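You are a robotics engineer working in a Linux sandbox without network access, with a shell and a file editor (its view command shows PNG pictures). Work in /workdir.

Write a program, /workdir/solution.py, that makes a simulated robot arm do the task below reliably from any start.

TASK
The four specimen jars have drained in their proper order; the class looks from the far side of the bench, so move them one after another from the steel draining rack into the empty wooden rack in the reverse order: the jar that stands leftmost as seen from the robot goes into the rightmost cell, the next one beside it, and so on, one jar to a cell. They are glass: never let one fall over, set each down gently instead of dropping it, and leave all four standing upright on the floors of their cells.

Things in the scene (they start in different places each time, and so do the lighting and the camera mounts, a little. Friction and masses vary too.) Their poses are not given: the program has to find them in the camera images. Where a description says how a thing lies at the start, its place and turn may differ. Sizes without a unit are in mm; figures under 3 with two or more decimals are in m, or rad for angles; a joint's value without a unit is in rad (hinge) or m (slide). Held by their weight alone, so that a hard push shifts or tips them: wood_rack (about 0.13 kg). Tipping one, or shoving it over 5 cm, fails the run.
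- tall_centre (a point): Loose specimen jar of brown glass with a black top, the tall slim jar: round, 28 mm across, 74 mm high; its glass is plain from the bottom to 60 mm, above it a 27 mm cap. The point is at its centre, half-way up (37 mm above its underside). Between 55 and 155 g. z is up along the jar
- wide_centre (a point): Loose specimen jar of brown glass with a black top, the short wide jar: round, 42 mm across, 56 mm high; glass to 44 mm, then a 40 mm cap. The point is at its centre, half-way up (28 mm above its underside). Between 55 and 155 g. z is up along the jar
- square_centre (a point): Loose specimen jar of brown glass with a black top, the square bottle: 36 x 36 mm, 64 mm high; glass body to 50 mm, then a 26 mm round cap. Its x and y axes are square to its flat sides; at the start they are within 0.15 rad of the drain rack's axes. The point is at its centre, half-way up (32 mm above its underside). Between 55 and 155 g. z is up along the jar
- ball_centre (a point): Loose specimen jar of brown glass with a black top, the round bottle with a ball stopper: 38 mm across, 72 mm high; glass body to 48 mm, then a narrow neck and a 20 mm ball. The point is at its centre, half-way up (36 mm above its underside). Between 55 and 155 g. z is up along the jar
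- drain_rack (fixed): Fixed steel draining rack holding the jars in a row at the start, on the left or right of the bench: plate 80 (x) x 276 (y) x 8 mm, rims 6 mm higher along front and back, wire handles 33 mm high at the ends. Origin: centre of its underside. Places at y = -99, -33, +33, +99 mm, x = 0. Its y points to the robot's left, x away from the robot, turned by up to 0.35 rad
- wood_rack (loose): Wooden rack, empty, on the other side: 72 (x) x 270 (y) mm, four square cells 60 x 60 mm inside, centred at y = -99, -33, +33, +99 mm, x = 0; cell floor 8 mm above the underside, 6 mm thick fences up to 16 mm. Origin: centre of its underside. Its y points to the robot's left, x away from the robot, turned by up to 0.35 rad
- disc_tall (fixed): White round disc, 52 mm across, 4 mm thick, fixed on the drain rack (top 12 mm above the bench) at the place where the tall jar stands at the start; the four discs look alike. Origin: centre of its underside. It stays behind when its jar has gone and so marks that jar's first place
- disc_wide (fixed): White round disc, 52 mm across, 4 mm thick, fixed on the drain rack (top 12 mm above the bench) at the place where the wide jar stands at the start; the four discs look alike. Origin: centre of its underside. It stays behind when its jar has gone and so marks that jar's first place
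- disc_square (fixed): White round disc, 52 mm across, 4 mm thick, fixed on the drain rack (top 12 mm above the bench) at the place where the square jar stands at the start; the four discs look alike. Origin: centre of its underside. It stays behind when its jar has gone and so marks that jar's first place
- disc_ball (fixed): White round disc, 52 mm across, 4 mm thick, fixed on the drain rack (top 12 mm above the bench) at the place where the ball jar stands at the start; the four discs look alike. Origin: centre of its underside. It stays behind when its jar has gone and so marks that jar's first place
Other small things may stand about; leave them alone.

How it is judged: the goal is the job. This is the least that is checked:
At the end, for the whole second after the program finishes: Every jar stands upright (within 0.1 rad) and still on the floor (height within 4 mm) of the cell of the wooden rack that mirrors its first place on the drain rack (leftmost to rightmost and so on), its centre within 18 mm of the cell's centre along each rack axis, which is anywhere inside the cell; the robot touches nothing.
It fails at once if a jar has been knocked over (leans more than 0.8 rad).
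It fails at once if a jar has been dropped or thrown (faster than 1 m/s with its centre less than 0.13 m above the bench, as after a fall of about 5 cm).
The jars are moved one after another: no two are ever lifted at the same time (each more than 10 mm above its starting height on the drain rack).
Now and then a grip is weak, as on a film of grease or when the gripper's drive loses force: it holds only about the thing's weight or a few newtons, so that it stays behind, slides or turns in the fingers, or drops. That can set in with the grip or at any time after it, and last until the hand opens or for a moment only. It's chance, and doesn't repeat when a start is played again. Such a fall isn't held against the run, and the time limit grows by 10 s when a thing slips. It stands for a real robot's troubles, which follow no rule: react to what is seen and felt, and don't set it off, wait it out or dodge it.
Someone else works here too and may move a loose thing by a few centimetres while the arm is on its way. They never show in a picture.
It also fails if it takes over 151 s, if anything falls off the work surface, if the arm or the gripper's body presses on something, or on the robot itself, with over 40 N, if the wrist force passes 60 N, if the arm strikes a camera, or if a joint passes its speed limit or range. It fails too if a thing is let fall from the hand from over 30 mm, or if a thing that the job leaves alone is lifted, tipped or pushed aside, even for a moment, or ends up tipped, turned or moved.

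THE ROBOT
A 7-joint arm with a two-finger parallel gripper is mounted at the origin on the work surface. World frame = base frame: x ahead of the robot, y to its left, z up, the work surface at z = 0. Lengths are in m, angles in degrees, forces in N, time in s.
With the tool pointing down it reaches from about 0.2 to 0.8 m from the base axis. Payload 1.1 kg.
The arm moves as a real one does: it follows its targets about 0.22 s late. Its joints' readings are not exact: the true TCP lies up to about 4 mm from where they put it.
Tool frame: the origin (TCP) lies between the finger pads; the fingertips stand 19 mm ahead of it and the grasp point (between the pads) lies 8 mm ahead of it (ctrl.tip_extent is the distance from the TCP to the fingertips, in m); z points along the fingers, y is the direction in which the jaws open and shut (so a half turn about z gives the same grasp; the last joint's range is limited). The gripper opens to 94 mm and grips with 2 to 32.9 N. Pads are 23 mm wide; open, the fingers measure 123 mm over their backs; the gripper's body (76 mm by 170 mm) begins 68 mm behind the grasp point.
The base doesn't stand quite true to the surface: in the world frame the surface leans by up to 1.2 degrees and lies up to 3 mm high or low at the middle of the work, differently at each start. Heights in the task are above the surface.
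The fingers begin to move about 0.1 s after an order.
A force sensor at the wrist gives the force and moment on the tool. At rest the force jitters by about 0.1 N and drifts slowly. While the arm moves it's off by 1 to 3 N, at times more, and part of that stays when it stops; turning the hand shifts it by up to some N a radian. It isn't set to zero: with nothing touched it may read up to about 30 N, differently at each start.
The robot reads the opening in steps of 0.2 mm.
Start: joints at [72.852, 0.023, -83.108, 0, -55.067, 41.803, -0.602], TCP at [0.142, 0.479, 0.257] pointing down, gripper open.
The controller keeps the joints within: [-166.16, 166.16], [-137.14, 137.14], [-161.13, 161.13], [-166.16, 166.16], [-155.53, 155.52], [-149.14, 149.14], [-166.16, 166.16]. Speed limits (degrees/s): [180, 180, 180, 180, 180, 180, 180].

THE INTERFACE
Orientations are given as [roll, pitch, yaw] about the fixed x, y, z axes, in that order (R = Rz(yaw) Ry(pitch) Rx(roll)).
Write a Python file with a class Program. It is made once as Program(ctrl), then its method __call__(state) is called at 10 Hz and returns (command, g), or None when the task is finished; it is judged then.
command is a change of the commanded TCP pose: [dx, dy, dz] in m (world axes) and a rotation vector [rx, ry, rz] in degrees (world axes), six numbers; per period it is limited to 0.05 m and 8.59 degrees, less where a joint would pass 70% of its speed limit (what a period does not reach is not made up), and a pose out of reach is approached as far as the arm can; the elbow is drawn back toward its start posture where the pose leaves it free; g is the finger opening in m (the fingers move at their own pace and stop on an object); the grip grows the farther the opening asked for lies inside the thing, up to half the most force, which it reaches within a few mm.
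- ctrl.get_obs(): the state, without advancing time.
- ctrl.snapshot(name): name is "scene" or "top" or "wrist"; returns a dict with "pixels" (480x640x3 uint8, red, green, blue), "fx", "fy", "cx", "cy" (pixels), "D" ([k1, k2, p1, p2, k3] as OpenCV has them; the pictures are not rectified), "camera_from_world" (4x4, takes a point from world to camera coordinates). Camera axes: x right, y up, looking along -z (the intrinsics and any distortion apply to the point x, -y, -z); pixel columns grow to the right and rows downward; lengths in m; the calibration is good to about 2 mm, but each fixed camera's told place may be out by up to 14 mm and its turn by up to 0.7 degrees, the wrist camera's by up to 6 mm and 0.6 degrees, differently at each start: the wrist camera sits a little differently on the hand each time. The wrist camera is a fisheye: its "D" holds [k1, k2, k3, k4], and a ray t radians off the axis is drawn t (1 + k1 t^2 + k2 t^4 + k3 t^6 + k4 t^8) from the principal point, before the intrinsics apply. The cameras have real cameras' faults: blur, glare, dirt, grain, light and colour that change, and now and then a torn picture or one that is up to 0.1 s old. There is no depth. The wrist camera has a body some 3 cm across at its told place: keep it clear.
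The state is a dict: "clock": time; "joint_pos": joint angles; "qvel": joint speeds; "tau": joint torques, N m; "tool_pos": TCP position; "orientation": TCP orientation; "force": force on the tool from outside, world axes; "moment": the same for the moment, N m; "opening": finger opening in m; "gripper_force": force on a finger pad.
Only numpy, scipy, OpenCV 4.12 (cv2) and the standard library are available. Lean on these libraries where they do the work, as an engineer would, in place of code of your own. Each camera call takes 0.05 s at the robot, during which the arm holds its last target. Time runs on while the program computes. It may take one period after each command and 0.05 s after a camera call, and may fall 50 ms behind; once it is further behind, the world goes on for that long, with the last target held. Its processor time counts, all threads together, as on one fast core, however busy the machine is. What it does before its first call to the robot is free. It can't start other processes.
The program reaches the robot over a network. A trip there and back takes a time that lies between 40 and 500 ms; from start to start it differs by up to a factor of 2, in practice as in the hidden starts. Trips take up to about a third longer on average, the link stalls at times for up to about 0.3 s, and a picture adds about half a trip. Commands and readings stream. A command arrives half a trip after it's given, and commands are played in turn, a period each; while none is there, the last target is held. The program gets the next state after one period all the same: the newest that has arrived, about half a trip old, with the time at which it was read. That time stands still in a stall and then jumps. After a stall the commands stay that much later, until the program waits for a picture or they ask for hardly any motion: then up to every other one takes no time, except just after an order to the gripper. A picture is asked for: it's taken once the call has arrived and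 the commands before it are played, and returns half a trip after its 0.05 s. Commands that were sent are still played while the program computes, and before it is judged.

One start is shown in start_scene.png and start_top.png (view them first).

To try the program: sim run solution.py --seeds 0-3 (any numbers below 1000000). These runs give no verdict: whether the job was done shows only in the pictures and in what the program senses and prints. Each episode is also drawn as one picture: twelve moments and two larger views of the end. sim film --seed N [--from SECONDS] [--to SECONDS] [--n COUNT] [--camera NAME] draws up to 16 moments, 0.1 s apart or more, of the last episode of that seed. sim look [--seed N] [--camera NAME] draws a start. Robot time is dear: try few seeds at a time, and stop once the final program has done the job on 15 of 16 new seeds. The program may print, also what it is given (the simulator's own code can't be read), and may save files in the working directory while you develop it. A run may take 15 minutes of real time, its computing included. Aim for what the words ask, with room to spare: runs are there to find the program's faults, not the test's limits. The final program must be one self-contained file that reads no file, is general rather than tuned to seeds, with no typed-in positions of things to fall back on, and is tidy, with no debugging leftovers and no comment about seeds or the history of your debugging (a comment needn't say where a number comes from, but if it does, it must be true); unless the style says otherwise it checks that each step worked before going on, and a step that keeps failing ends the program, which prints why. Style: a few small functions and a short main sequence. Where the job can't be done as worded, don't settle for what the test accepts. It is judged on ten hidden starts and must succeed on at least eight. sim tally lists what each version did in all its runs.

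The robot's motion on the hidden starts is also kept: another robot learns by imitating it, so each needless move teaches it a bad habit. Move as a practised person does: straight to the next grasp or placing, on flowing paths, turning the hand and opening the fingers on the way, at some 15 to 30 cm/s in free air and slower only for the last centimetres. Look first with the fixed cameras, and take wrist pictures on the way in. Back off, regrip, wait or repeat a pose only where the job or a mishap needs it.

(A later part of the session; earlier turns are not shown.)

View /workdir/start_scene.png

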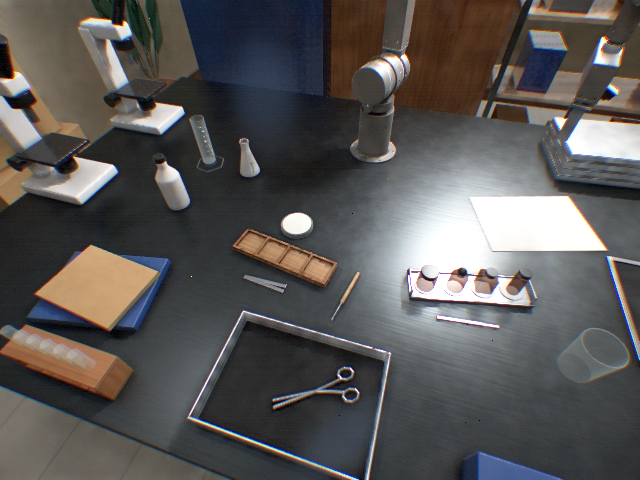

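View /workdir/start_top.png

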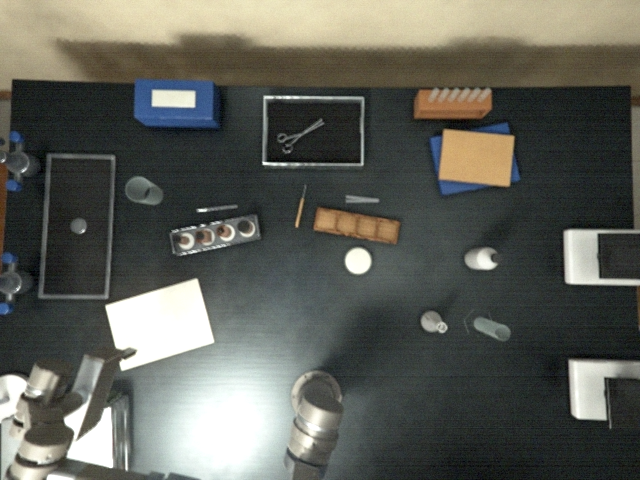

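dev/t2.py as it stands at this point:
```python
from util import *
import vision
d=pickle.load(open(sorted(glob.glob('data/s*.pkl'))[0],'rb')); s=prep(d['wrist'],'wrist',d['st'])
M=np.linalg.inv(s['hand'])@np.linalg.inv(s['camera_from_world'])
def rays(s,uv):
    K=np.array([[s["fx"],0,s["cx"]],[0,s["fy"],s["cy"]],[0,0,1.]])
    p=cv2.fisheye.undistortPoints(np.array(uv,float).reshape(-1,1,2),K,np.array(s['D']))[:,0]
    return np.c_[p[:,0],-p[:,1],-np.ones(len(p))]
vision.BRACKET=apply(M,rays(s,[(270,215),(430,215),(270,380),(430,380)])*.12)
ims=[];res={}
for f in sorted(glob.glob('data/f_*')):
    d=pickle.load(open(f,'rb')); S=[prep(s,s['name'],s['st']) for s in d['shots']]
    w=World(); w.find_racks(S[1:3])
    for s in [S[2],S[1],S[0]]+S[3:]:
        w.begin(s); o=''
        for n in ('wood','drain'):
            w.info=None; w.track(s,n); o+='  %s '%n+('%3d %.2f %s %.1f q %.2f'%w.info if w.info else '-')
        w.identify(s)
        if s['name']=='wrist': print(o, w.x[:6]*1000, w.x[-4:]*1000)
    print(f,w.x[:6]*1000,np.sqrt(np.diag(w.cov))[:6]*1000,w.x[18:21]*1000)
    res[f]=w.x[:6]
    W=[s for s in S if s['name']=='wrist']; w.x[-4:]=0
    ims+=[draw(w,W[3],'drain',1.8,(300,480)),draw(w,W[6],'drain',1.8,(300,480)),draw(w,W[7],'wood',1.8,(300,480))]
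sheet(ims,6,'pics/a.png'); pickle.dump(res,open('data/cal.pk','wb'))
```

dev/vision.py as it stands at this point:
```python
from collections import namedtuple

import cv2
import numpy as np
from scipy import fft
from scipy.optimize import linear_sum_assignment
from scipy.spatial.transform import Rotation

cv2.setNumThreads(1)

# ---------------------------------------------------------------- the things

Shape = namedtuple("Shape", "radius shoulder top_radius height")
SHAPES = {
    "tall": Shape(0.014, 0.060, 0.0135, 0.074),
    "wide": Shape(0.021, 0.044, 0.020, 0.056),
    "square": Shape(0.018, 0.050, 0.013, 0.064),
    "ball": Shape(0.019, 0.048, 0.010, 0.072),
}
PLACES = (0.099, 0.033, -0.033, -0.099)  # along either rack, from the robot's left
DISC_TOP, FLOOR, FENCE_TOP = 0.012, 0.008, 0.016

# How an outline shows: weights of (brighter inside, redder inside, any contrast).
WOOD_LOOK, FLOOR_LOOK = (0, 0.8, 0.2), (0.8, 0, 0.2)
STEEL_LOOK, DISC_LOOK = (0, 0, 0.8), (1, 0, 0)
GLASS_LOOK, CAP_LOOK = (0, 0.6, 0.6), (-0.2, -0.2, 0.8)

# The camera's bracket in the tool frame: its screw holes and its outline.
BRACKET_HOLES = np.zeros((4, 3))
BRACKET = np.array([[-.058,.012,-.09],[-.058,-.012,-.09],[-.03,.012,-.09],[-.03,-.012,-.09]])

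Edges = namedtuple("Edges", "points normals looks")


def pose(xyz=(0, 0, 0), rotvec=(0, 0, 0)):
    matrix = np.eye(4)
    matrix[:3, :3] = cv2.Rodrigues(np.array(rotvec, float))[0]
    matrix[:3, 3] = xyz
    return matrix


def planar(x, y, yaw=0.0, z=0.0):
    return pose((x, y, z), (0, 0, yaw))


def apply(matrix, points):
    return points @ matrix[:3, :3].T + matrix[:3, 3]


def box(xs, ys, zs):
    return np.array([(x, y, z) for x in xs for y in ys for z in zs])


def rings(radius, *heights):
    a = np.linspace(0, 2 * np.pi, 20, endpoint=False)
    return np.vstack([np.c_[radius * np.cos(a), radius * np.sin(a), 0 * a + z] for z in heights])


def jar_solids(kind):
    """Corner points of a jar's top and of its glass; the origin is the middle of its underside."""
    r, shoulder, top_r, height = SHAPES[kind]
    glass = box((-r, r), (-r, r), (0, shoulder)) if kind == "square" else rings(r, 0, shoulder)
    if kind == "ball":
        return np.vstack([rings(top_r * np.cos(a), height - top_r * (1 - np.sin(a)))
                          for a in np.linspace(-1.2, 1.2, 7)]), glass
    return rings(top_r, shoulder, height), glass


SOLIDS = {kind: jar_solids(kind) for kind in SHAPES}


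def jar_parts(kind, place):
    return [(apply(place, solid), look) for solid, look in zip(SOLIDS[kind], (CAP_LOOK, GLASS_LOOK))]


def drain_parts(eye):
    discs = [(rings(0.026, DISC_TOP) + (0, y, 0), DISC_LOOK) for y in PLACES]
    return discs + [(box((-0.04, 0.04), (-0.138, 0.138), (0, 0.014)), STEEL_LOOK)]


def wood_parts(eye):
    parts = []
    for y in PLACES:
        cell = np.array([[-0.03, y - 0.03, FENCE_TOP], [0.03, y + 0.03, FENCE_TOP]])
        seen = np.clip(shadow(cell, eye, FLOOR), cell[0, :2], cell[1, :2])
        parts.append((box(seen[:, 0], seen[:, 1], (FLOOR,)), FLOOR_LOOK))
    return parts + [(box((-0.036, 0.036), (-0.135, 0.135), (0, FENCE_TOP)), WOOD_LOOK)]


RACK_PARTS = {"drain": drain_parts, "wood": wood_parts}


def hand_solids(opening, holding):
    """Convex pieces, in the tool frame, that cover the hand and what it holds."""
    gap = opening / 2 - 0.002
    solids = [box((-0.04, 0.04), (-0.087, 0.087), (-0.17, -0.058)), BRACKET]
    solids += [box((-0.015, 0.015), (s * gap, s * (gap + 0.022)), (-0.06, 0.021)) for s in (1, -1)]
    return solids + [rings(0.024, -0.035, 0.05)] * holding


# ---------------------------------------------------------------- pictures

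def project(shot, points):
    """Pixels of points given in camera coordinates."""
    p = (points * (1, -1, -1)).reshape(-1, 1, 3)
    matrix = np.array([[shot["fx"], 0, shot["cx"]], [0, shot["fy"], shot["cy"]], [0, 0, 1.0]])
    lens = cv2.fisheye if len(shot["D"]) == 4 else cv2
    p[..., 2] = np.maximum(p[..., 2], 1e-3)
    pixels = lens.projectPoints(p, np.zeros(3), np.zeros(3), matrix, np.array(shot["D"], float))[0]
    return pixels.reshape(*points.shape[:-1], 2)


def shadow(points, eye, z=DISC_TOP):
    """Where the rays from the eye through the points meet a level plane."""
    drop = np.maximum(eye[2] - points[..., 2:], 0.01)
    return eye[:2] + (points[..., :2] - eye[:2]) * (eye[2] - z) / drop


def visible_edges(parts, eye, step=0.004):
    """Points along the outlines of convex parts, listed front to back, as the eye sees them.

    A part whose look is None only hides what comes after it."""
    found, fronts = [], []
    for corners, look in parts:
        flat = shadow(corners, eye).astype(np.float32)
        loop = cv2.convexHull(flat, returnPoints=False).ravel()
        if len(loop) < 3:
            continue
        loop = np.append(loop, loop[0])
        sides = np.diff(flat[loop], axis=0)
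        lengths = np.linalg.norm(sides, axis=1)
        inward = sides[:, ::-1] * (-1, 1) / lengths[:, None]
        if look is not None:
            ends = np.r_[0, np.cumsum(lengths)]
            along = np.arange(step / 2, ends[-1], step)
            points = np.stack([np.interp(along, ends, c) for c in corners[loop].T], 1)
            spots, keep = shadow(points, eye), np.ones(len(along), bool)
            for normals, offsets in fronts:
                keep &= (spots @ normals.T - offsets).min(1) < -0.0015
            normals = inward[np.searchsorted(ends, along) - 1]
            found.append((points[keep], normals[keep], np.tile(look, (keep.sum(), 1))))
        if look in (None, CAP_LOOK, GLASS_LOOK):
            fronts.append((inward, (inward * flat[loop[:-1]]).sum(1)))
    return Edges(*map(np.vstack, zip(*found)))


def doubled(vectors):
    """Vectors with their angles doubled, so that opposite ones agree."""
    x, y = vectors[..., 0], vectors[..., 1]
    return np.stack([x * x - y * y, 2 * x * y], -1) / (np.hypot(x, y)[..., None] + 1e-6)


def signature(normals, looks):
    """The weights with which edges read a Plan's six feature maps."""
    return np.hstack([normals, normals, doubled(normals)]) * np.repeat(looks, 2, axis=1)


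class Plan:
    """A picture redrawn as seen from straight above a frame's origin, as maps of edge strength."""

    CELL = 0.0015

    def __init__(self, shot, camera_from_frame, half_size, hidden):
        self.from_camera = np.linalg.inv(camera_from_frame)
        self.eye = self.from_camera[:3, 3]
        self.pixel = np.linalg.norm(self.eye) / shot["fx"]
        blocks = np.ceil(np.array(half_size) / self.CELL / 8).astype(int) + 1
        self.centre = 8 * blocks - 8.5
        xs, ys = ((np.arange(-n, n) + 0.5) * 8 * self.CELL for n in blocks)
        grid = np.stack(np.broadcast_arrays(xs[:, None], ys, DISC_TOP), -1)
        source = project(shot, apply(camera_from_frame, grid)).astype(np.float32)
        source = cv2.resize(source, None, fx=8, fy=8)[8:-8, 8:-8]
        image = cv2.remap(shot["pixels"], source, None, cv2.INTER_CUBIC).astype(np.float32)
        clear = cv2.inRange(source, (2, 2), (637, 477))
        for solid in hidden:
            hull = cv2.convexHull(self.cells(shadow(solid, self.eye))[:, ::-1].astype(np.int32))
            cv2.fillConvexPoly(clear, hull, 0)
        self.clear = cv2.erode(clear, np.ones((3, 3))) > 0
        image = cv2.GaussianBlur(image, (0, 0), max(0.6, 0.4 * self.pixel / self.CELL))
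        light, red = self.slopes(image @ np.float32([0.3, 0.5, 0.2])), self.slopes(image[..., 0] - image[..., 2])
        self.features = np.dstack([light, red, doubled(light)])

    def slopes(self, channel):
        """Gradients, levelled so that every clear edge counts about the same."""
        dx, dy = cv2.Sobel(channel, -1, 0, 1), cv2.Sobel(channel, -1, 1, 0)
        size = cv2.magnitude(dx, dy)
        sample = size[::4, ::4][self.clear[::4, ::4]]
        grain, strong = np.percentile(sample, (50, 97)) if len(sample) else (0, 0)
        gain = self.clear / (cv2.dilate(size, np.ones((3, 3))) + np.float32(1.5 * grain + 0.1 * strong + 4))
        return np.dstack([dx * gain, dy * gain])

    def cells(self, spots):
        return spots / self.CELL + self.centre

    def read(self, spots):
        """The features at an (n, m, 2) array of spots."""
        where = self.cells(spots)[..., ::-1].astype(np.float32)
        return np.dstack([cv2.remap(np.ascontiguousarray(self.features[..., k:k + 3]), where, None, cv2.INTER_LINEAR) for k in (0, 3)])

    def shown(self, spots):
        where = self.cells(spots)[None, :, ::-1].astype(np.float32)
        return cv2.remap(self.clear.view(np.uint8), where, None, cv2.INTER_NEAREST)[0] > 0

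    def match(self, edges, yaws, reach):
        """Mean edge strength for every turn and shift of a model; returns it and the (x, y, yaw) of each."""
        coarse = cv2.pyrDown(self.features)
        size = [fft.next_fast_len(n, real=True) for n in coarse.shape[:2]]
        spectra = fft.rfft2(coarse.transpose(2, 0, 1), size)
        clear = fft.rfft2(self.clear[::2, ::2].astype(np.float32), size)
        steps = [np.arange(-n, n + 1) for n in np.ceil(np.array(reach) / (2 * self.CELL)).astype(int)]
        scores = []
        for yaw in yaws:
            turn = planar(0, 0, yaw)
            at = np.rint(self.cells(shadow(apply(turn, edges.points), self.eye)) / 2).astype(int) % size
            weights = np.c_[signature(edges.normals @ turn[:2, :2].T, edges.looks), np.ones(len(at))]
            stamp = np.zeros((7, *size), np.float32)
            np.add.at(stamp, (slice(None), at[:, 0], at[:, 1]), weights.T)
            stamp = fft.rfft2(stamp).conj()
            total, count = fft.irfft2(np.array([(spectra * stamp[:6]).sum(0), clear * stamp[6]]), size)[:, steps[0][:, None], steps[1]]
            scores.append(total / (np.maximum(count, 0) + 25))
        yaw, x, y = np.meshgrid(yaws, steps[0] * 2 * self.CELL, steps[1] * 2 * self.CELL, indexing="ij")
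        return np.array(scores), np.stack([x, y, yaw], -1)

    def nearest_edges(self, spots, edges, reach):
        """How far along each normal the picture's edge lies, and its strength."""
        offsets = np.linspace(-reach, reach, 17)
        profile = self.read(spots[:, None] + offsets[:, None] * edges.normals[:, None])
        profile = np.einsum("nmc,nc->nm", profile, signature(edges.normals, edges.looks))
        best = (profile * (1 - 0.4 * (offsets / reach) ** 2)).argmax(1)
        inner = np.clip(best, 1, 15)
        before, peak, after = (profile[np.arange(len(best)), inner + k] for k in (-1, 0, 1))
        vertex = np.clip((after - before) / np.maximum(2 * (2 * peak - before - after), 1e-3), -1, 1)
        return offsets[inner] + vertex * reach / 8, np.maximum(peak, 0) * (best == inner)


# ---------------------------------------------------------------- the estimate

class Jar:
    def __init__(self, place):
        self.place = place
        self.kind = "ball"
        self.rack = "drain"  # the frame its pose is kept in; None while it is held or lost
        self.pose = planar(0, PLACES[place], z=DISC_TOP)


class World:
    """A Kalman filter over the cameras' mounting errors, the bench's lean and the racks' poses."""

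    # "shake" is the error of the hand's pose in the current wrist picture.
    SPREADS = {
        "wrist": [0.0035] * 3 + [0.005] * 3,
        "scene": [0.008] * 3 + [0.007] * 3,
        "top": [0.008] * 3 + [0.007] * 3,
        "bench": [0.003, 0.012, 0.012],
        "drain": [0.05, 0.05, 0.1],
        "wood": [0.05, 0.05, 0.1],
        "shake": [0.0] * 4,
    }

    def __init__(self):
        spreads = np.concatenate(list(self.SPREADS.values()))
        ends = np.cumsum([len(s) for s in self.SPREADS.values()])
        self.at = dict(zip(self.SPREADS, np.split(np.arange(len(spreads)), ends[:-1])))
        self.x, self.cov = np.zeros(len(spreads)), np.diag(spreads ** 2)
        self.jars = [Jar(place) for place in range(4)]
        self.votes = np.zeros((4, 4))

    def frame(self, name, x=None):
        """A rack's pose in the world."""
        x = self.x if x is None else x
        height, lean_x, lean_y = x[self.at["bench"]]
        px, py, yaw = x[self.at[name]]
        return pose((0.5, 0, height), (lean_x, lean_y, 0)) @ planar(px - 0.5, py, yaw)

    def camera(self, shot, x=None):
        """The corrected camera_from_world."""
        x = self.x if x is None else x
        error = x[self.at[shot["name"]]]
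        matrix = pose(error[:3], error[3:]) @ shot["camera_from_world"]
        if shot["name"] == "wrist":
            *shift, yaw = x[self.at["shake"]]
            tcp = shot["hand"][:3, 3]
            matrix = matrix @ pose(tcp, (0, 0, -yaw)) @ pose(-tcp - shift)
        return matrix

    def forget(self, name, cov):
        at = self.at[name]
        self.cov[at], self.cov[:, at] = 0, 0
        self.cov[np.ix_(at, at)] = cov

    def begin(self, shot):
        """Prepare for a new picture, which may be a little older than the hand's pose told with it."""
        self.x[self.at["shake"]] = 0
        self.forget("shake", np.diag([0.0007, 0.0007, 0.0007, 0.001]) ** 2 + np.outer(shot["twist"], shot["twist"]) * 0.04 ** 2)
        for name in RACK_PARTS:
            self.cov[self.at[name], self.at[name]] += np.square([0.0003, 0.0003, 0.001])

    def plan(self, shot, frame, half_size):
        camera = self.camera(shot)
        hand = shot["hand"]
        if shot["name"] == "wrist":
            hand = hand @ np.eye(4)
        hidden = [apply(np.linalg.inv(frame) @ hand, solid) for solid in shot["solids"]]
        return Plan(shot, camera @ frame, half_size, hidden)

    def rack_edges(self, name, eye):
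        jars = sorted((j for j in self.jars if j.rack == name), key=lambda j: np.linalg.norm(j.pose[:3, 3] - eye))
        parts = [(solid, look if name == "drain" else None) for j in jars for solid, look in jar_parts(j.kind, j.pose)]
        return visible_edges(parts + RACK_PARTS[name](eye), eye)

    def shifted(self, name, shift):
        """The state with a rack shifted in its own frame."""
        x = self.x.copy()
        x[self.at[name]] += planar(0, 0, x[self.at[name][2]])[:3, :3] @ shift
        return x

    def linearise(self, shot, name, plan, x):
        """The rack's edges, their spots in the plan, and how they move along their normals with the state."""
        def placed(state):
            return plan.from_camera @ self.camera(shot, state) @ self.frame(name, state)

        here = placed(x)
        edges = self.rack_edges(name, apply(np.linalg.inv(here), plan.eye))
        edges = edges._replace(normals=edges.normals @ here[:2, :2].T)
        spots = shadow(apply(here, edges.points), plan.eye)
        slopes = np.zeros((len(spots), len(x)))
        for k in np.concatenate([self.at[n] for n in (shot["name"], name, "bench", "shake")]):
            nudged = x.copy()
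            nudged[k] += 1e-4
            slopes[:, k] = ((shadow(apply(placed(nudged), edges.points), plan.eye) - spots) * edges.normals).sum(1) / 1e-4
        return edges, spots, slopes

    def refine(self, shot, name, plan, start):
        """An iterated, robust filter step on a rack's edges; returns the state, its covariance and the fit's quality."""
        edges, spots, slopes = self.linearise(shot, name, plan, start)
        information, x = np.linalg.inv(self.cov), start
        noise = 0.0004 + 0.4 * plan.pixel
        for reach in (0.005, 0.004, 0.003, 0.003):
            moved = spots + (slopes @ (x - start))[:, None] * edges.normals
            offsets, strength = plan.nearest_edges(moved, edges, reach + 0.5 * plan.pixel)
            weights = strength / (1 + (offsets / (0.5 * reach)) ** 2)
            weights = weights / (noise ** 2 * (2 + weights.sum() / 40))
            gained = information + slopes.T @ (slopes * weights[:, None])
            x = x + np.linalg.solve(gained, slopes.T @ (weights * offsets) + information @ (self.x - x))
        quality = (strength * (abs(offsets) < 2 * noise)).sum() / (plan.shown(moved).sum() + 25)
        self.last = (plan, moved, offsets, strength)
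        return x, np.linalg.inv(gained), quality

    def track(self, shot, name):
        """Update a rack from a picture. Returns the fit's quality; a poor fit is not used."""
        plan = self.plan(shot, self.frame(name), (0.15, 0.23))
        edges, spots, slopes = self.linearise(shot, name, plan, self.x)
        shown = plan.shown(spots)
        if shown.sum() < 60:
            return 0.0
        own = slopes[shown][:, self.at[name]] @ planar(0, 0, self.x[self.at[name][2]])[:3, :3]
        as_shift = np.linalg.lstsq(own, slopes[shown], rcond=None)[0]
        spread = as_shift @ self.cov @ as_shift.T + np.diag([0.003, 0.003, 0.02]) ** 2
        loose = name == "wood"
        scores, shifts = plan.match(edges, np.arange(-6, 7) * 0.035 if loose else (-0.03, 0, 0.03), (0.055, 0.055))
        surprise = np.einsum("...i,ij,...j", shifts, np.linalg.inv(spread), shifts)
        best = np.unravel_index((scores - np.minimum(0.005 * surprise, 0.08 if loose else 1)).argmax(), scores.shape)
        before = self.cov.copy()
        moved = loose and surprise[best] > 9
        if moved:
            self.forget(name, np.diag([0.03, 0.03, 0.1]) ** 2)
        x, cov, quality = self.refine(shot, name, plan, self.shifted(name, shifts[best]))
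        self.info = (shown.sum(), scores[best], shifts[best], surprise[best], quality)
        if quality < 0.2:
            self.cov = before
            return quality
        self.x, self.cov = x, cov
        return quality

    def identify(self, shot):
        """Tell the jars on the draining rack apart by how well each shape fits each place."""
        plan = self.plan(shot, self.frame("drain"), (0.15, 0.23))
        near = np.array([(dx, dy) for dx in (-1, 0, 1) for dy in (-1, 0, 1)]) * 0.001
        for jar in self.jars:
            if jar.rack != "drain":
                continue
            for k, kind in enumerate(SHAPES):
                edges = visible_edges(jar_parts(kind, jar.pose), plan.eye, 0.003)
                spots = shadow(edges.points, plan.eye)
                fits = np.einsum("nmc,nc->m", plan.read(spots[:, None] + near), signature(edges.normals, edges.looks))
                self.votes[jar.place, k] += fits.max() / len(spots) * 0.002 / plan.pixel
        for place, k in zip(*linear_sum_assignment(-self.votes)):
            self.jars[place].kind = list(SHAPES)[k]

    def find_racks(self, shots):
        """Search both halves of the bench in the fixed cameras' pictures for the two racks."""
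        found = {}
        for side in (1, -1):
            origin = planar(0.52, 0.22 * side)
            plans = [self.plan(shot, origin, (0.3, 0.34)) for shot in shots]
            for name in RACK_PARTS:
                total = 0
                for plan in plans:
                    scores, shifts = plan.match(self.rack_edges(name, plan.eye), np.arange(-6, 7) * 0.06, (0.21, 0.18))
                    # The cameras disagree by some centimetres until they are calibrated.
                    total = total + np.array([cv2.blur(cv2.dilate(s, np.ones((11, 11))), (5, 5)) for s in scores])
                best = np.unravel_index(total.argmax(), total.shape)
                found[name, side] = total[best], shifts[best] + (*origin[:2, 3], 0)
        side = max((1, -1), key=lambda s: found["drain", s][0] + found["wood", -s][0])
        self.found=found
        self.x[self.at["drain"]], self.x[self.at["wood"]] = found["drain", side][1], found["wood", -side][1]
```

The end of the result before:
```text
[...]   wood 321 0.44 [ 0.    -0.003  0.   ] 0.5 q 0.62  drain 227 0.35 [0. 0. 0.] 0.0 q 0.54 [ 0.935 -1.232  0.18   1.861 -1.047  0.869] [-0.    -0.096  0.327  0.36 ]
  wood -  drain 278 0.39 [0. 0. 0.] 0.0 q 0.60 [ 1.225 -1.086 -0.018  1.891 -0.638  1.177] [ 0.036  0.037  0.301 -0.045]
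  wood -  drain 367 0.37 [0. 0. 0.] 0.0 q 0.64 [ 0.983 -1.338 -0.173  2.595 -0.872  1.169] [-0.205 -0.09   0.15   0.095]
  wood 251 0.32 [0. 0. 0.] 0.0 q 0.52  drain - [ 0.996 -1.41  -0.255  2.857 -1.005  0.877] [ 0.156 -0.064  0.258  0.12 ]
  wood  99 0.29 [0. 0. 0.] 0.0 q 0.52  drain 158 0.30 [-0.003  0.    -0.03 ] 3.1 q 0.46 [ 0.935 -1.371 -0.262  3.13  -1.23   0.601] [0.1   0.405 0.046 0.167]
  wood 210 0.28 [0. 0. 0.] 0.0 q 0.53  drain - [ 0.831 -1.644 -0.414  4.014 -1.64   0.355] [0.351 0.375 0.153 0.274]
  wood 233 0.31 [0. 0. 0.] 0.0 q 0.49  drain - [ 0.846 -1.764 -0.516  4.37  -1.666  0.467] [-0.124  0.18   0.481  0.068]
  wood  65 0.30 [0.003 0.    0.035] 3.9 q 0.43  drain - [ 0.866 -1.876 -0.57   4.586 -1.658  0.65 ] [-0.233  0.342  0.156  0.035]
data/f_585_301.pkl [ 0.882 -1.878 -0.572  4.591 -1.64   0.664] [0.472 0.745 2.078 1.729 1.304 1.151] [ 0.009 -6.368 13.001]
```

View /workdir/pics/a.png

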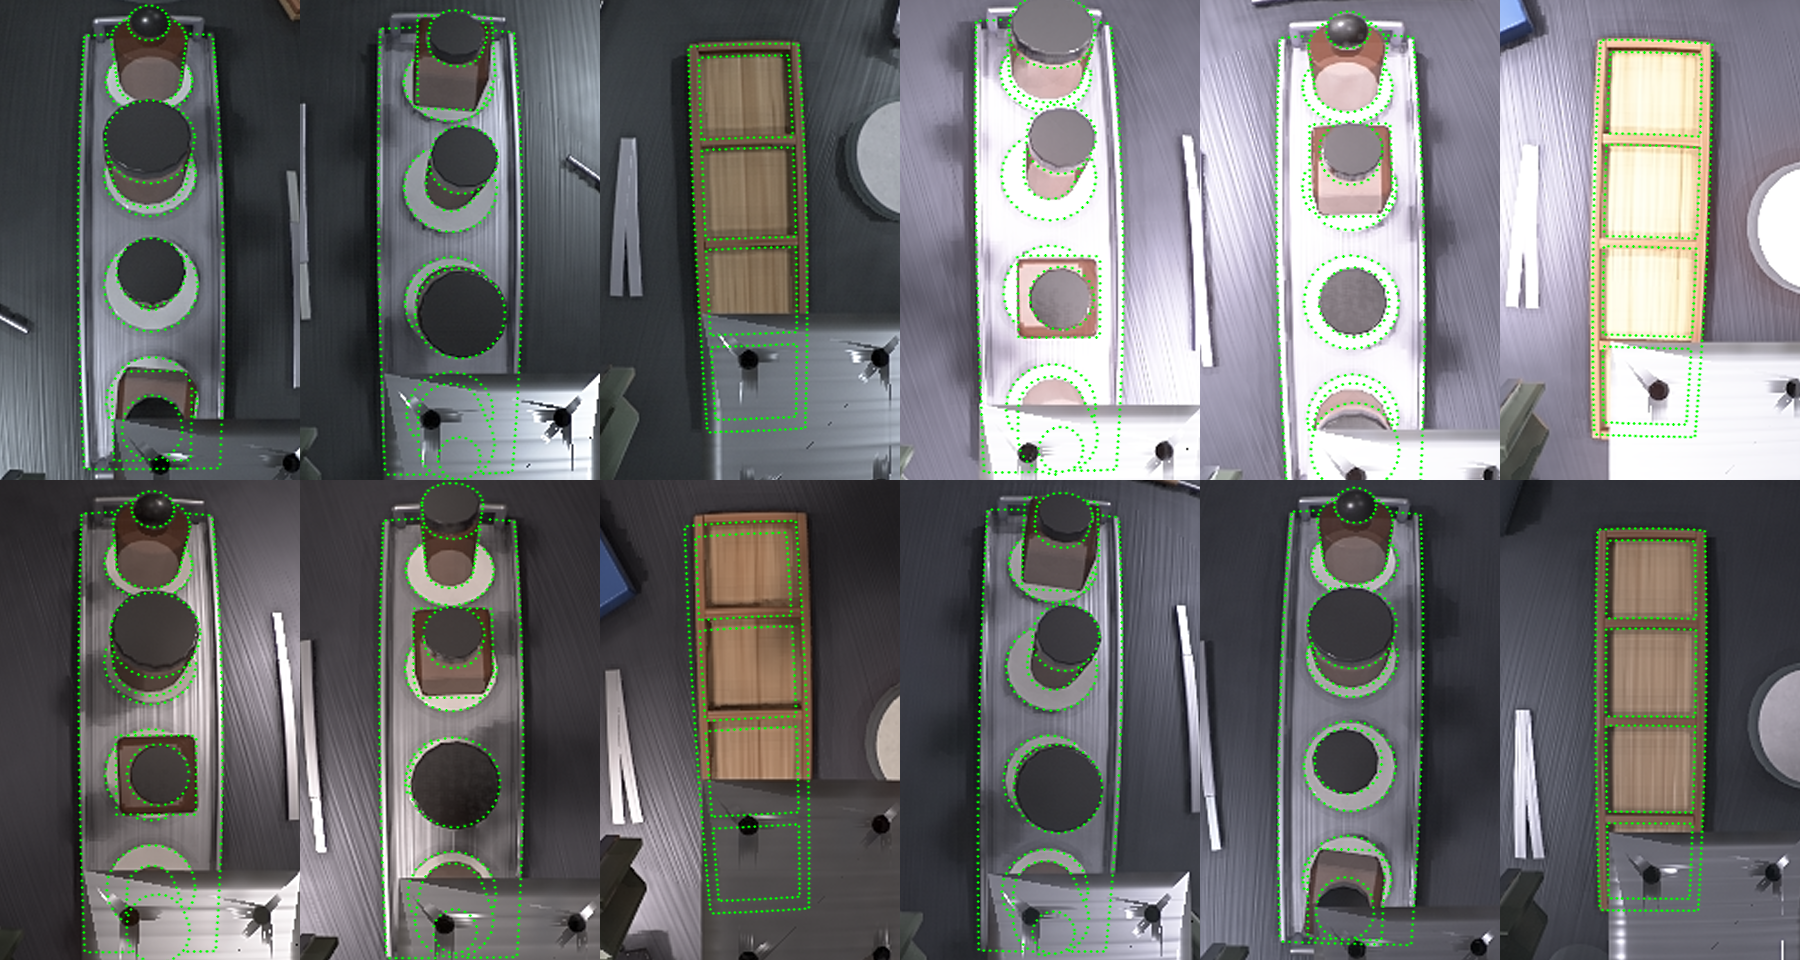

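```bash
cd /workdir; sed -i 's/np.diag(\[0.0007, 0.0007, 0.0007, 0.001\])/np.diag(SHAKE)/; s/^Edges = /SHAKE=[.001,.001,.001,.003]\nEdges = /' dev/vision.py
cat > dev/t3.py <<'E'
exec(open('dev/t2.py').read().split('ims=[]')[0])
vision.SHAKE=[.002,.002,.002,.01]
res={}
for f in sorted(glob.glob('data/f_*')):
    d=pickle.load(open(f,'rb')); S=[prep(s,s['name'],s['st']) for s in d['shots']]
    w=World(); w.find_racks(S[1:3])
    for rep in range(2):
      for s in [S[2],S[1],S[0]]+S[3:]:
        w.begin(s); o=''
        for n in ('wood','drain'):
            w.info=None; w.track(s,n); o+='  %s '%n+('%3d %.2f'%(w.info[0],w.info[4]) if w.info else '  -     ')
        w.identify(s)
        if s['name']=='wrist' and rep: print(o, np.round(s['st']['joint_pos'])[[0,6]], np.round(w.x[-4:]*1000,1), np.round(w.x[21:27]*1000,1))
    print(f,w.x[:6]*1000,np.sqrt(np.diag(w.cov))[:6]*1000,w.x[18:21]*1000)
    res[f]=w.x[:6]
pickle.dump(res,open('data/cal.pk','wb'))
E
export OMP_NUM_THREADS=1 OPENBLAS_NUM_THREADS=1; python3 dev/t3.py
```

```text
  wood  85 0.53  drain   -      [73. -1.] [-0.4  0.8 -0.7  4.3] [ 488.5 -108.6   11.1  575.5  206.1  338.2]
  wood 177 0.60  drain 314 0.62 [ -20. -110.] [-0.1 -0.6 -0.5  2.5] [ 488.5 -108.4   11.   575.5  206.   338.2]
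  wood 245 0.61  drain 154 0.66 [ -9. -99.] [-0.9 -0.3  0.1  0.4] [ 488.4 -108.6   11.4  575.7  206.2  338.7]
  wood   -       drain 368 0.60 [ -25. -115.] [-0.2 -1.  -0.7  2.7] [ 488.4 -108.5   11.1  575.6  206.3  338.8]
  wood 396 0.65  drain 255 0.57 [-18. -63.] [ 0.2 -1.2  0.2  2. ] [ 488.4 -108.3   10.3  575.7  206.3  340. ]
  wood   -       drain 188 0.47 [-12.  33.] [-0.1 -0.2  1.8 -0.1] [ 488.4 -108.4   10.3  575.7  206.4  339.8]
  wood   -       drain 327 0.50 [-4. 86.] [-0.   0.  -0.2 -7.9] [ 488.4 -108.5   11.   575.6  206.5  339.7]
  wood 230 0.38  drain 333 0.50 [23. 96.] [ 0.5  0.1 -1.7 -1.1] [ 488.6 -108.8    9.5  575.2  206.9  338.4]
  wood  73 0.39  drain 503 0.43 [14. 87.] [-0.4  1.5 -0.9  3.6] [ 488.3 -108.8    9.8  575.6  206.7  338.4]
  wood 166 0.52  drain   -      [19.  2.] [ 1.5  1.4  0.5 -2.7] [ 488.2 -108.8   10.1  575.4  206.6  338.9]
  wood 243 0.47  drain   -      [ 14. -93.] [ 0.9 -0.1  3.1 -0.3] [ 488.2 -108.8   10.4  575.3  206.6  339. ]
  wood  77 0.42  drain   -      [ 24. -83.] [-0.2  2.   0.  -0.5] [ 488.2 -108.9   10.4  575.5  206.4  338.9]
data/f_577_201.pkl [ 1.427  1.179  1.622 -6.208  3.075 -0.503] [0.604 0.755 2.084 1.284 1.39  2.481] [  1.801 -10.962  -6.419]
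  wood   -       drain 261 0.44 [73. -1.] [ 0.2  0.  -1.   4.9] [ 603.5  215.4 -279.1  588.5 -233.4 -203.3]
  wood   -       drain 274 0.43 [ 16. -57.] [-0.3  0.5 -1.  -1.8] [ 603.5  215.3 -278.9  588.5 -233.5 -203.3]
  wood   -       drain  99 0.50 [ 23. -50.] [-0.4 -0.8  1.2 -2.7] [ 603.4  215.4 -279.1  588.5 -233.3 -203.3]
  wood   -       drain 366 0.51 [ 12. -61.] [-0.2  0.2 -0.   2.2] [ 603.4  215.4 -279.5  588.6 -233.3 -203.3]
  wood   -       drain 233 0.49 [ 18. -10.] [ 0.1 -0.4 -1.6 -0. ] [ 603.3  215.4 -279.6  588.6 -233.3 -203.3]
  wood 160 0.63  drain 278 0.55 [22. 84.] [ 0.6  0.1 -0.2 -0.2] [ 603.2  215.5 -278.2  588.4 -233.4 -203.1]
  wood   -       drain 371 0.54 [ 26. 134.] [ 0.1  0.2  1.3 -3. ] [ 603.1  215.5 -278.2  588.5 -233.3 -203. ]
  wood 242 0.43  drain   -      [-17.  83.] [-1.   0.2 -0.7  0.2] [ 603.   215.4 -278.3  588.7 -233.3 -202.8]
  wood  85 0.37  drain   -      [-26.  74.] [-0.9  0.1 -0.3 -2.2] [ 603.1  215.4 -278.5  588.8 -233.4 -202.2]
  wood 219 0.53  drain 429 0.46 [-22. -12.] [ 0.3  0.2 -2.2  3.1] [ 603.1  215.4 -277.9  588.7 -233.3 -202.7]
  wood 241 0.57  drain   -      [ -27. -106.] [-0.9  0.8  0.7  4.7] [ 603.1  215.4 -278.1  588.9 -233.4 -202.6]
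  wood  75 0.53  drain 111 0.49 [-17. -96.] [0.5 0.  1.5 8.9] [ 603.2  215.6 -278.7  588.8 -233.7 -202.6]
data/f_581_-230.pkl [ 0.737 -3.066  4.122  4.08  -2.439 -5.384] [0.59  0.799 2.078 1.603 1.32  2.403] [ 4.077 -0.686 -0.276]
  wood   -       drain 123 0.47 [73. -1.] [-0.2  0.4 -0.4  3.5] [ 601.4  163.5 -292.1  590.3 -293.1 -269.7]
  wood   -       drain 271 0.57 [ 11. -62.] [-0.1 -0.4  1.8 -0.2] [ 601.4  163.6 -292.2  590.3 -293.1 -269.7]
  wood   -       drain 110 0.58 [ 19. -54.] [ 0.2  0.6  0.7 -2.3] [ 601.4  163.5 -292.2  589.7 -294.9 -272.2]
  wood   -       drain 370 0.53 [  7. -66.] [-0.7 -0.6 -0.6 -2.5] [ 601.5  163.6 -292.1  589.7 -295.4 -273.3]
  wood   -       drain 238 0.55 [ 12. -15.] [ 0.2 -0.9  1.7 -2.4] [ 601.6  163.7 -291.7  589.6 -295.7 -274.1]
  wood 130 0.56  drain 229 0.53 [17. 80.] [ 0.5 -0.  -0.4 -2. ] [ 601.3  163.7 -292.5  589.6 -295.7 -275.1]
  wood   -       drain 350 0.52 [ 22. 129.] [ 0.4 -0.5 -1.7 -4.6] [ 601.2  163.8 -292.1  589.6 -295.7 -274.9]
  wood 232 0.40  drain   -      [-23.  84.] [ 0.8  3.4 -1.7  0.5] [ 601.1  163.5 -292.5  589.3 -296.3 -275.2]
  wood  74 0.36  drain   -      [-32.  76.] [-0.5 -2.   0.3 -0.6] [ 601.1  163.6 -292.5  589.4 -296.  -275.2]
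  wood 185 0.40  drain 104 0.39 [-28. -10.] [ 0.2 -1.4 -0.2 -0.2] [ 601.1  163.6 -292.6  589.4 -295.8 -275.6]
  wood 240 0.47  drain   -      [ -32. -105.] [ 0.4  2.8  0.2 -0.1] [ 601.2  163.5 -292.8  589.4 -296.1 -275.6]
  wood  75 0.36  drain 123 0.44 [-22. -95.] [ 0.  -1.8 -1.   5. ] [ 601.1  163.8 -293.1  589.3 -296.2 -275.6]
data/f_585_-299.pkl [-0.365  1.354  1.409  3.787 -5.934 -2.314] [0.601 0.814 2.08  1.708 1.358 2.403] [ 1.577 -8.968 -2.465]
  wood 261 0.63  drain   -      [73. -1.] [-0.8  0.5 -0.9  0.4] [ 565.5 -131.2   96.5  592.   291.5  235.7]
  wood  87 0.45  drain 279 0.59 [ -17. -114.] [-0.4 -0.3 -0.4 -2.7] [ 565.6 -131.    96.6  591.9  291.4  235.5]
  wood 157 0.51  drain  92 0.53 [  -8. -105.] [-0.1 -0.1 -0.1 -2.4] [ 565.5 -131.1   96.9  591.9  291.6  235.8]
  wood   -       drain 339 0.52 [ -21. -118.] [-0.7 -0.5 -0.2 -4.3] [ 565.6 -131.    97.5  591.8  291.6  236.2]
  wood 322 0.62  drain 229 0.54 [-15. -67.] [ 0.2 -0.8  0.5  0.9] [ 565.7 -131.    98.2  591.7  291.7  234.8]
  wood   -       drain 288 0.61 [-10.  28.] [-0.  -0.2  0.5 -2.1] [ 565.7 -131.    98.2  591.8  291.7  235.1]
  wood   -       drain 370 0.63 [-3. 80.] [-0.7 -0.2  1.   0.8] [ 565.7 -131.    97.9  591.9  291.7  235.5]
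  wood 254 0.50  drain   -      [ 31. 107.] [ 0.1 -0.3  0.   0.1] [ 565.7 -131.    97.7  591.9  291.7  235.8]
  wood 111 0.47  drain 157 0.42 [23. 99.] [0.1 0.5 0.6 1.2] [ 565.6 -131.4   97.5  591.9  291.9  236.2]
  wood 215 0.50  drain   -      [27. 13.] [ 1.1  0.3 -1.   6.4] [ 565.5 -131.2   97.6  591.8  291.9  236.1]
  wood 234 0.50  drain   -      [ 22. -81.] [0.4 0.4 0.3 1.9] [ 565.5 -131.2   97.5  591.8  291.8  236.2]
  wood  65 0.44  drain   -      [ 32. -72.] [-0.3  0.6  0.9  1.2] [ 565.5 -131.2   97.3  591.9  291.7  236.2]
data/f_585_301.pkl [ 1.327 -2.383 -0.786  6.699 -0.415  0.567] [0.613 0.796 2.079 1.469 1.461 2.366] [ 0.083 -8.461 13.348]
```

```bash
cd /workdir; cat > dev/t4.py <<'E'
exec(open('dev/t2.py').read().split('ims=[]')[0])
vision.SHAKE=[.002,.002,.002,.01]
f='data/f_585_-299.pkl'
d=pickle.load(open(f,'rb')); S=[prep(s,s['name'],s['st']) for s in d['shots']]
w=World(); w.find_racks(S[1:3]); ims=[]
for k,s in enumerate([S[2],S[1],S[0]]+S[3:]):
    w.begin(s)
    for n in ('drain','wood'): w.info=None; w.track(s,n)
    print(k,s['name'],w.info,w.x[24:]*1000)
    w.identify(s)
    if s['tag']=='w': ims.append(draw(w,s,'wood',2.3 if s['name']=='wrist' else 3.5,(380,640)))
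sheet(ims[::2]+ims[1::2],5,'pics/a.png')
E
export OMP_NUM_THREADS=1 OPENBLAS_NUM_THREADS=1; python3 dev/t4.py | sed 's/np.[a-z]*64//g'
```

View /workdir/pics/a.png

```text
0 scene ((398), np.float32(0.47572213), array([ 0.   , -0.006,  0.035]), (0.13088665946924452), (0.6693078591382239)) [ 590.487 -296.806 -270.348    0.       0.       0.       0.   ]
1 top ((407), np.float32(0.4843042), array([ 0.003, -0.003,  0.   ]), (1.1124057021976714), (0.5008859315480502)) [ 593.532 -290.124 -273.566    0.       0.       0.       0.   ]
2 wrist None [ 595.357 -293.902 -273.723   -0.131    0.318   -0.098    4.23 ]
3 wrist None [ 591.781 -292.247 -275.418    0.883   -0.361    0.638    3.822]
4 scene ((398), np.float32(0.5357966), array([0., 0., 0.]), (0.0), (0.678935504743994)) [ 592.216 -292.164 -275.336    0.       0.       0.       0.   ]
5 wrist None [ 592.016 -292.696 -274.965    0.366    0.508    0.26    -1.18 ]
6 scene ((398), np.float32(0.53712213), array([0., 0., 0.]), (0.0), (0.6768040426341579)) [ 592.113 -292.607 -274.58     0.       0.       0.       0.   ]
7 wrist None [ 591.723 -292.414 -275.021    0.331   -0.576   -0.575    1.609]
8 scene ((398), np.float32(0.53637004), array([0., 0., 0.]), (0.0), (0.6767053112187106)) [ 591.797 -292.36  -274.851    0.       0.       0.       0.   ]
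9 wrist None [ 591.7   -293.906 -274.655   -0.619    0.358    0.701   -0.254]
10 scene ((398), np.float32(0.54546446), array([0., 0., 0.]), (0.0), (0.6895867996933661)) [ 591.778 -293.838 -274.502    0.       0.       0.       0.   ]
11 wrist ((138), np.float32(0.45222345), array([0.003, 0.   , 0.   ]), (0.6914199601920082), (0.571011674471631)) [ 590.465 -295.328 -273.959    0.391    0.727   -1.458   -1.312]
12 scene ((398), np.float32(0.5382352), array([0., 0., 0.]), (0.0), (0.6783269992737492)) [ 590.409 -295.261 -273.849    0.       0.       0.       0.   ]
13 wrist None [ 590.38  -295.295 -273.818   -0.068    0.125   -2.077   -0.281]
14 scene ((398), np.float32(0.53950423), array([0., 0., 0.]), (0.0), (0.6806921994758786)) [ 590.363 -295.222 -273.692    0.       0.       0.       0.   ]
15 wrist ((230), np.float32(0.2555534), array([ 0.   , -0.006,  0.   ]), (2.2744001820324953), (0.42614750286103203)) [ 589.612 -296.2   -274.47     0.641    2.7      0.323    0.07 ]
16 scene ((340), np.float32(0.50980574), array([0., 0., 0.]), (0.0), (0.6522165333450315)) [ 589.642 -296.115 -274.525    0.       0.       0.       0.   ]
17 wrist ((74), np.float32(0.28770185), array([ 0.003,  0.003, -0.035]), (3.441682847850841), (0.41955853640978386)) [ 589.845 -295.702 -274.408   -0.383   -1.696    0.029    0.118]
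18 scene ((398), np.float32(0.5260372), array([0., 0., 0.]), (0.0), (0.6585360837596198)) [ 589.856 -295.648 -274.34     0.       0.       0.       0.   ]
19 wrist ((184), np.float32(0.23456736), array([0.   , 0.003, 0.   ]), (0.7124750276360144), (0.42037493372478607)) [ 589.474 -295.327 -274.58     0.693   -1.425   -0.036    0.754]
20 scene ((396), np.float32(0.52380365), array([0., 0., 0.]), (0.0), (0.6632500749502421)) [ 589.514 -295.359 -274.678    0.       0.       0.       0.   ]
21 wrist ((240), np.float32(0.2753126), array([ 0.   , -0.006,  0.   ]), (2.470075024999922), (0.4851871055198515)) [ 589.57  -295.909 -274.562    0.101    2.822    0.269   -1.639]
22 scene ((398), np.float32(0.5289202), array([0., 0., 0.]), (0.0), (0.6656904092039267)) [ 589.575 -295.876 -274.596    0.       0.       0.       0.   ]
23 wrist ((71), np.float32(0.22097608), array([ 0.003, -0.003,  0.035]), (4.149235643668675), (0.3609837599270662)) [ 589.605 -295.915 -274.655   -0.415   -1.821   -0.897    2.999]
24 scene ((291), np.float32(0.49307546), array([0., 0., 0.]), (0.0), (0.62664649445606)) [ 589.555 -295.8   -274.66     0.       0.       0.       0.   ]
25 top ((213), np.float32(0.31575984), array([0.003, 0.006, 0.035]), (7.598463216467882), (0.29202444462312227)) [ 589.705 -295.51  -274.465    0.       0.       0.       0.   ]
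```

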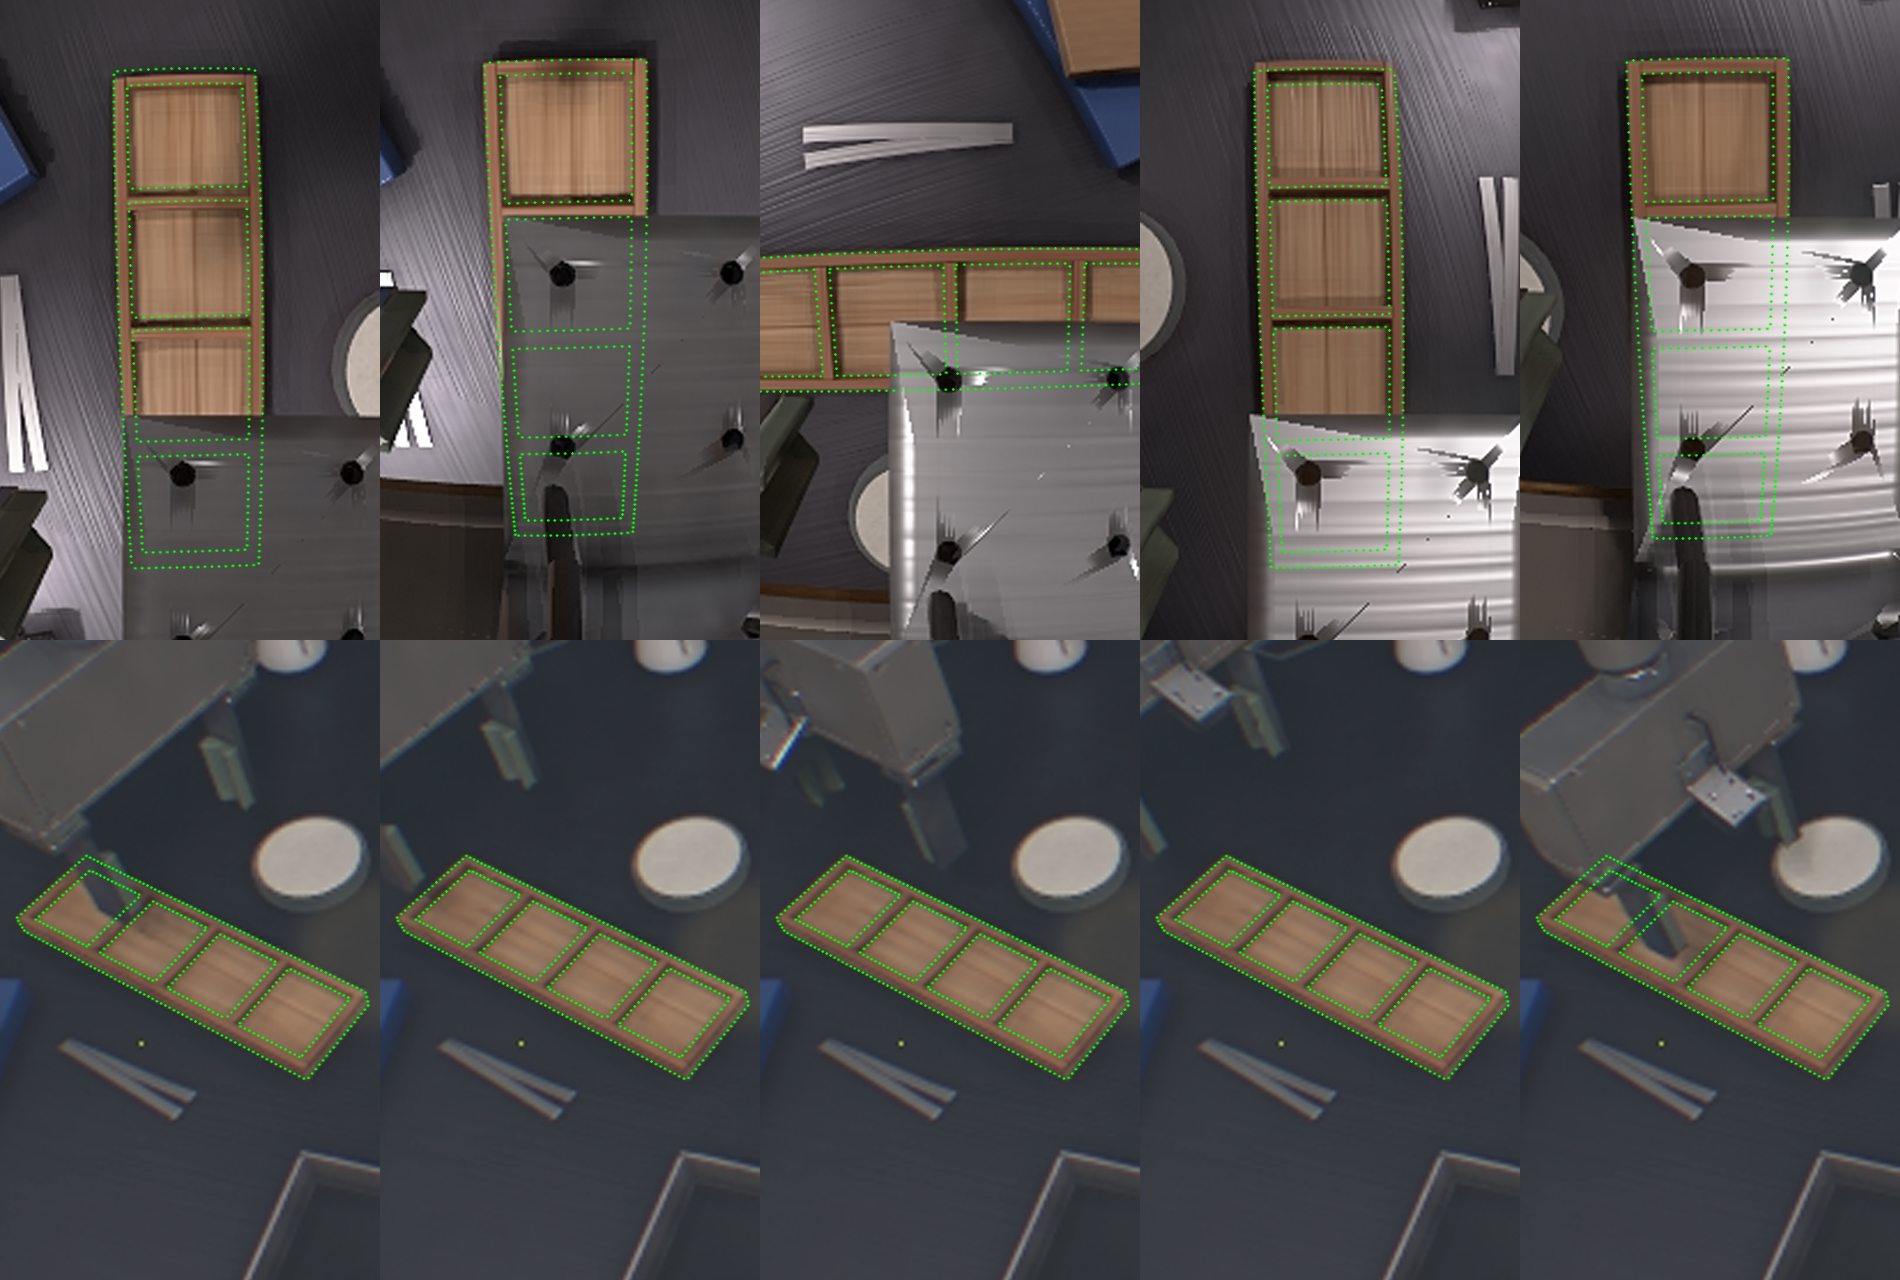

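```bash
cd /workdir; cat > dev/t5.py <<'E'
exec(open('dev/t2.py').read().split('ims=[]')[0])
vision.SHAKE=[.002,.002,.002,.005]
def variant(top,floor,out,near_only):
    def wood_parts(eye):
        parts=[]
        near=eye[2]<.5 or not near_only
        for y in PLACES:
            cell = np.array([[-0.03, y - 0.03, FENCE_TOP], [0.03, y + 0.03, FENCE_TOP]])
            seen = np.clip(shadow(cell, eye, FLOOR), cell[0, :2], cell[1, :2])
            fl=floor if near else FLOOR_LOOK
            if fl: parts.append((box(seen[:, 0], seen[:, 1], (FLOOR,)), fl))
            if top and near: parts.append((box(cell[:, 0], cell[:, 1], (FENCE_TOP,)), top))
        return parts + [(box((-0.036, 0.036), (-0.135, 0.135), (0, FENCE_TOP)), out)]
    return wood_parts
D=[pickle.load(open(f,'rb')) for f in sorted(glob.glob('data/f_*'))]
for v in [(None,FLOOR_LOOK,WOOD_LOOK,1),((0,0,.7),None,WOOD_LOOK,1),((0,0,.6),(.3,0,0),(0,1,.2),0),((0,0,.6),(.3,0,0),(0,1,.2),1),((0,0,.6),None,(0,1,.2),0)]:
  RACK_PARTS['wood']=variant(*v); print(v);res={}
  for f,d in zip(sorted(glob.glob('data/f_*')),D):
    S=[prep(s,s['name'],s['st']) for s in d['shots']]
    w=World(); w.find_racks(S[1:3]); sh=[];q=[];qs=[]
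    for rep in range(2):
      for s in [S[2],S[1],S[0]]+S[3:]:
        w.begin(s)
        for n in ('drain','wood'): w.info=None; w.track(s,n)
        w.identify(s)
        if s['name']=='wrist' and rep and s['tag']=='w': sh.append(w.x[-4:]*1000);q.append(w.info[1::3])
        if s['name']=='scene': qs.append(w.info[1::3])
    print('  ',np.sqrt(np.mean(np.square(sh),0)),np.mean(q,0),np.mean(qs,0),w.x[:6]*1000,w.x[24:27]*1000)
    res[f]=w.x[:6]
  if v[:2]==((0,0,.7),None): pickle.dump(res,open('data/cal.pk','wb'))
E
export OMP_NUM_THREADS=1 OPENBLAS_NUM_THREADS=1; python3 dev/t5.py
```

```text
(None, (0.8, 0, 0.2), (0, 0.8, 0.2), 1)
   [0.85  1.286 1.399 0.971] [0.306 0.427] [0.455 0.57 ] [ 1.26   1.402  1.593 -6.594  2.68  -1.77 ] [575.508 206.276 339.711]
   [0.676 0.444 0.493 2.555] [0.339 0.471] [0.527 0.703] [ 0.383 -3.034  4.036  3.994 -3.205 -7.569] [ 588.965 -233.792 -201.447]
   [0.495 2.519 0.781 1.673] [0.257 0.407] [0.526 0.668] [-0.423  1.336  0.884  4.514 -6.172 -2.414] [ 589.523 -295.607 -274.236]
   [0.489 0.386 0.513 2.339] [0.302 0.482] [0.516 0.69 ] [ 1.43  -2.025 -0.72   5.032  0.02   0.983] [591.887 291.506 236.21 ]
((0, 0, 0.7), None, (0, 0.8, 0.2), 1)
   [0.922 1.359 0.584 1.706] [0.345 0.501] [0.455 0.57 ] [ 1.462  1.936  1.832 -7.559  3.741 -1.769] [575.632 205.699 338.913]
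   [0.553 0.561 1.287 1.2  ] [0.356 0.491] [0.528 0.703] [ 0.817 -1.993  5.414 -1.587 -1.642 -7.327] [ 589.972 -233.948 -200.608]
   [0.2   0.364 0.954 1.711] [0.345 0.513] [0.526 0.668] [-0.084  1.225  1.406  3.732 -5.495 -2.975] [ 590.246 -294.779 -273.294]
   [0.335 0.324 0.482 1.224] [0.357 0.507] [0.516 0.69 ] [ 1.385 -1.737 -0.481  4.231 -0.16   1.281] [592.075 291.552 235.957]
((0, 0, 0.6), (0.3, 0, 0), (0, 1, 0.2), 0)
   [0.935 1.257 0.696 1.722] [0.277 0.414] [0.32  0.405] [ 1.45   1.915  1.491 -7.179  3.719 -1.487] [575.64  205.548 338.595]
   [0.764 0.527 1.564 1.355] [0.286 0.39 ] [0.354 0.466] [ 0.813 -2.149  5.047 -0.534 -2.383 -6.936] [ 589.542 -233.849 -200.987]
   [0.239 0.398 0.85  1.724] [0.248 0.396] [0.361 0.454] [-0.099  1.129  1.333  4.178 -5.458 -3.015] [ 590.22  -294.827 -273.469]
   [0.421 0.422 0.212 1.355] [0.277 0.414] [0.343 0.456] [ 1.463 -1.673 -0.554  4.001  0.032  1.138] [591.967 291.657 236.022]
((0, 0, 0.6), (0.3, 0, 0), (0, 1, 0.2), 1)
   [1.002 1.418 0.946 1.95 ] [0.282 0.414] [0.509 0.633] [ 1.397  1.943  1.583 -7.448  3.525 -1.896] [575.656 205.739 339.03 ]
   [0.797 0.544 1.739 1.313] [0.286 0.392] [0.585 0.773] [ 0.836 -2.155  4.994 -0.422 -2.373 -6.828] [ 589.546 -233.808 -201.214]
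   [0.24  0.401 0.868 1.75 ] [0.247 0.394] [0.588 0.738] [-0.103  1.168  1.218  4.155 -5.561 -3.   ] [ 590.152 -294.799 -273.614]
   [0.372 0.352 0.411 1.566] [0.279 0.415] [0.565 0.755] [ 1.396 -1.824 -0.545  4.449 -0.096  1.101] [591.969 291.566 236.112]
((0, 0, 0.6), None, (0, 1, 0.2), 0)
   [0.853 1.254 0.439 1.521] [0.38  0.549] [0.426 0.537] [ 1.295  1.804  1.588 -7.061  3.309 -1.82 ] [575.756 205.376 338.355]
   [0.567 0.467 1.277 1.27 ] [0.395 0.539] [0.456 0.594] [ 0.726 -2.015  5.473 -1.786 -2.279 -7.02 ] [ 589.908 -233.884 -200.644]
   [0.159 0.372 0.954 1.543] [0.38  0.555] [0.478 0.586] [-0.041  1.626  1.404  2.092 -5.487 -3.036] [ 590.156 -295.068 -273.255]
   [0.399 0.524 0.268 1.007] [0.39  0.554] [0.446 0.582] [ 1.51  -1.51  -0.388  3.45   0.073  1.101] [591.947 291.804 235.828]
```

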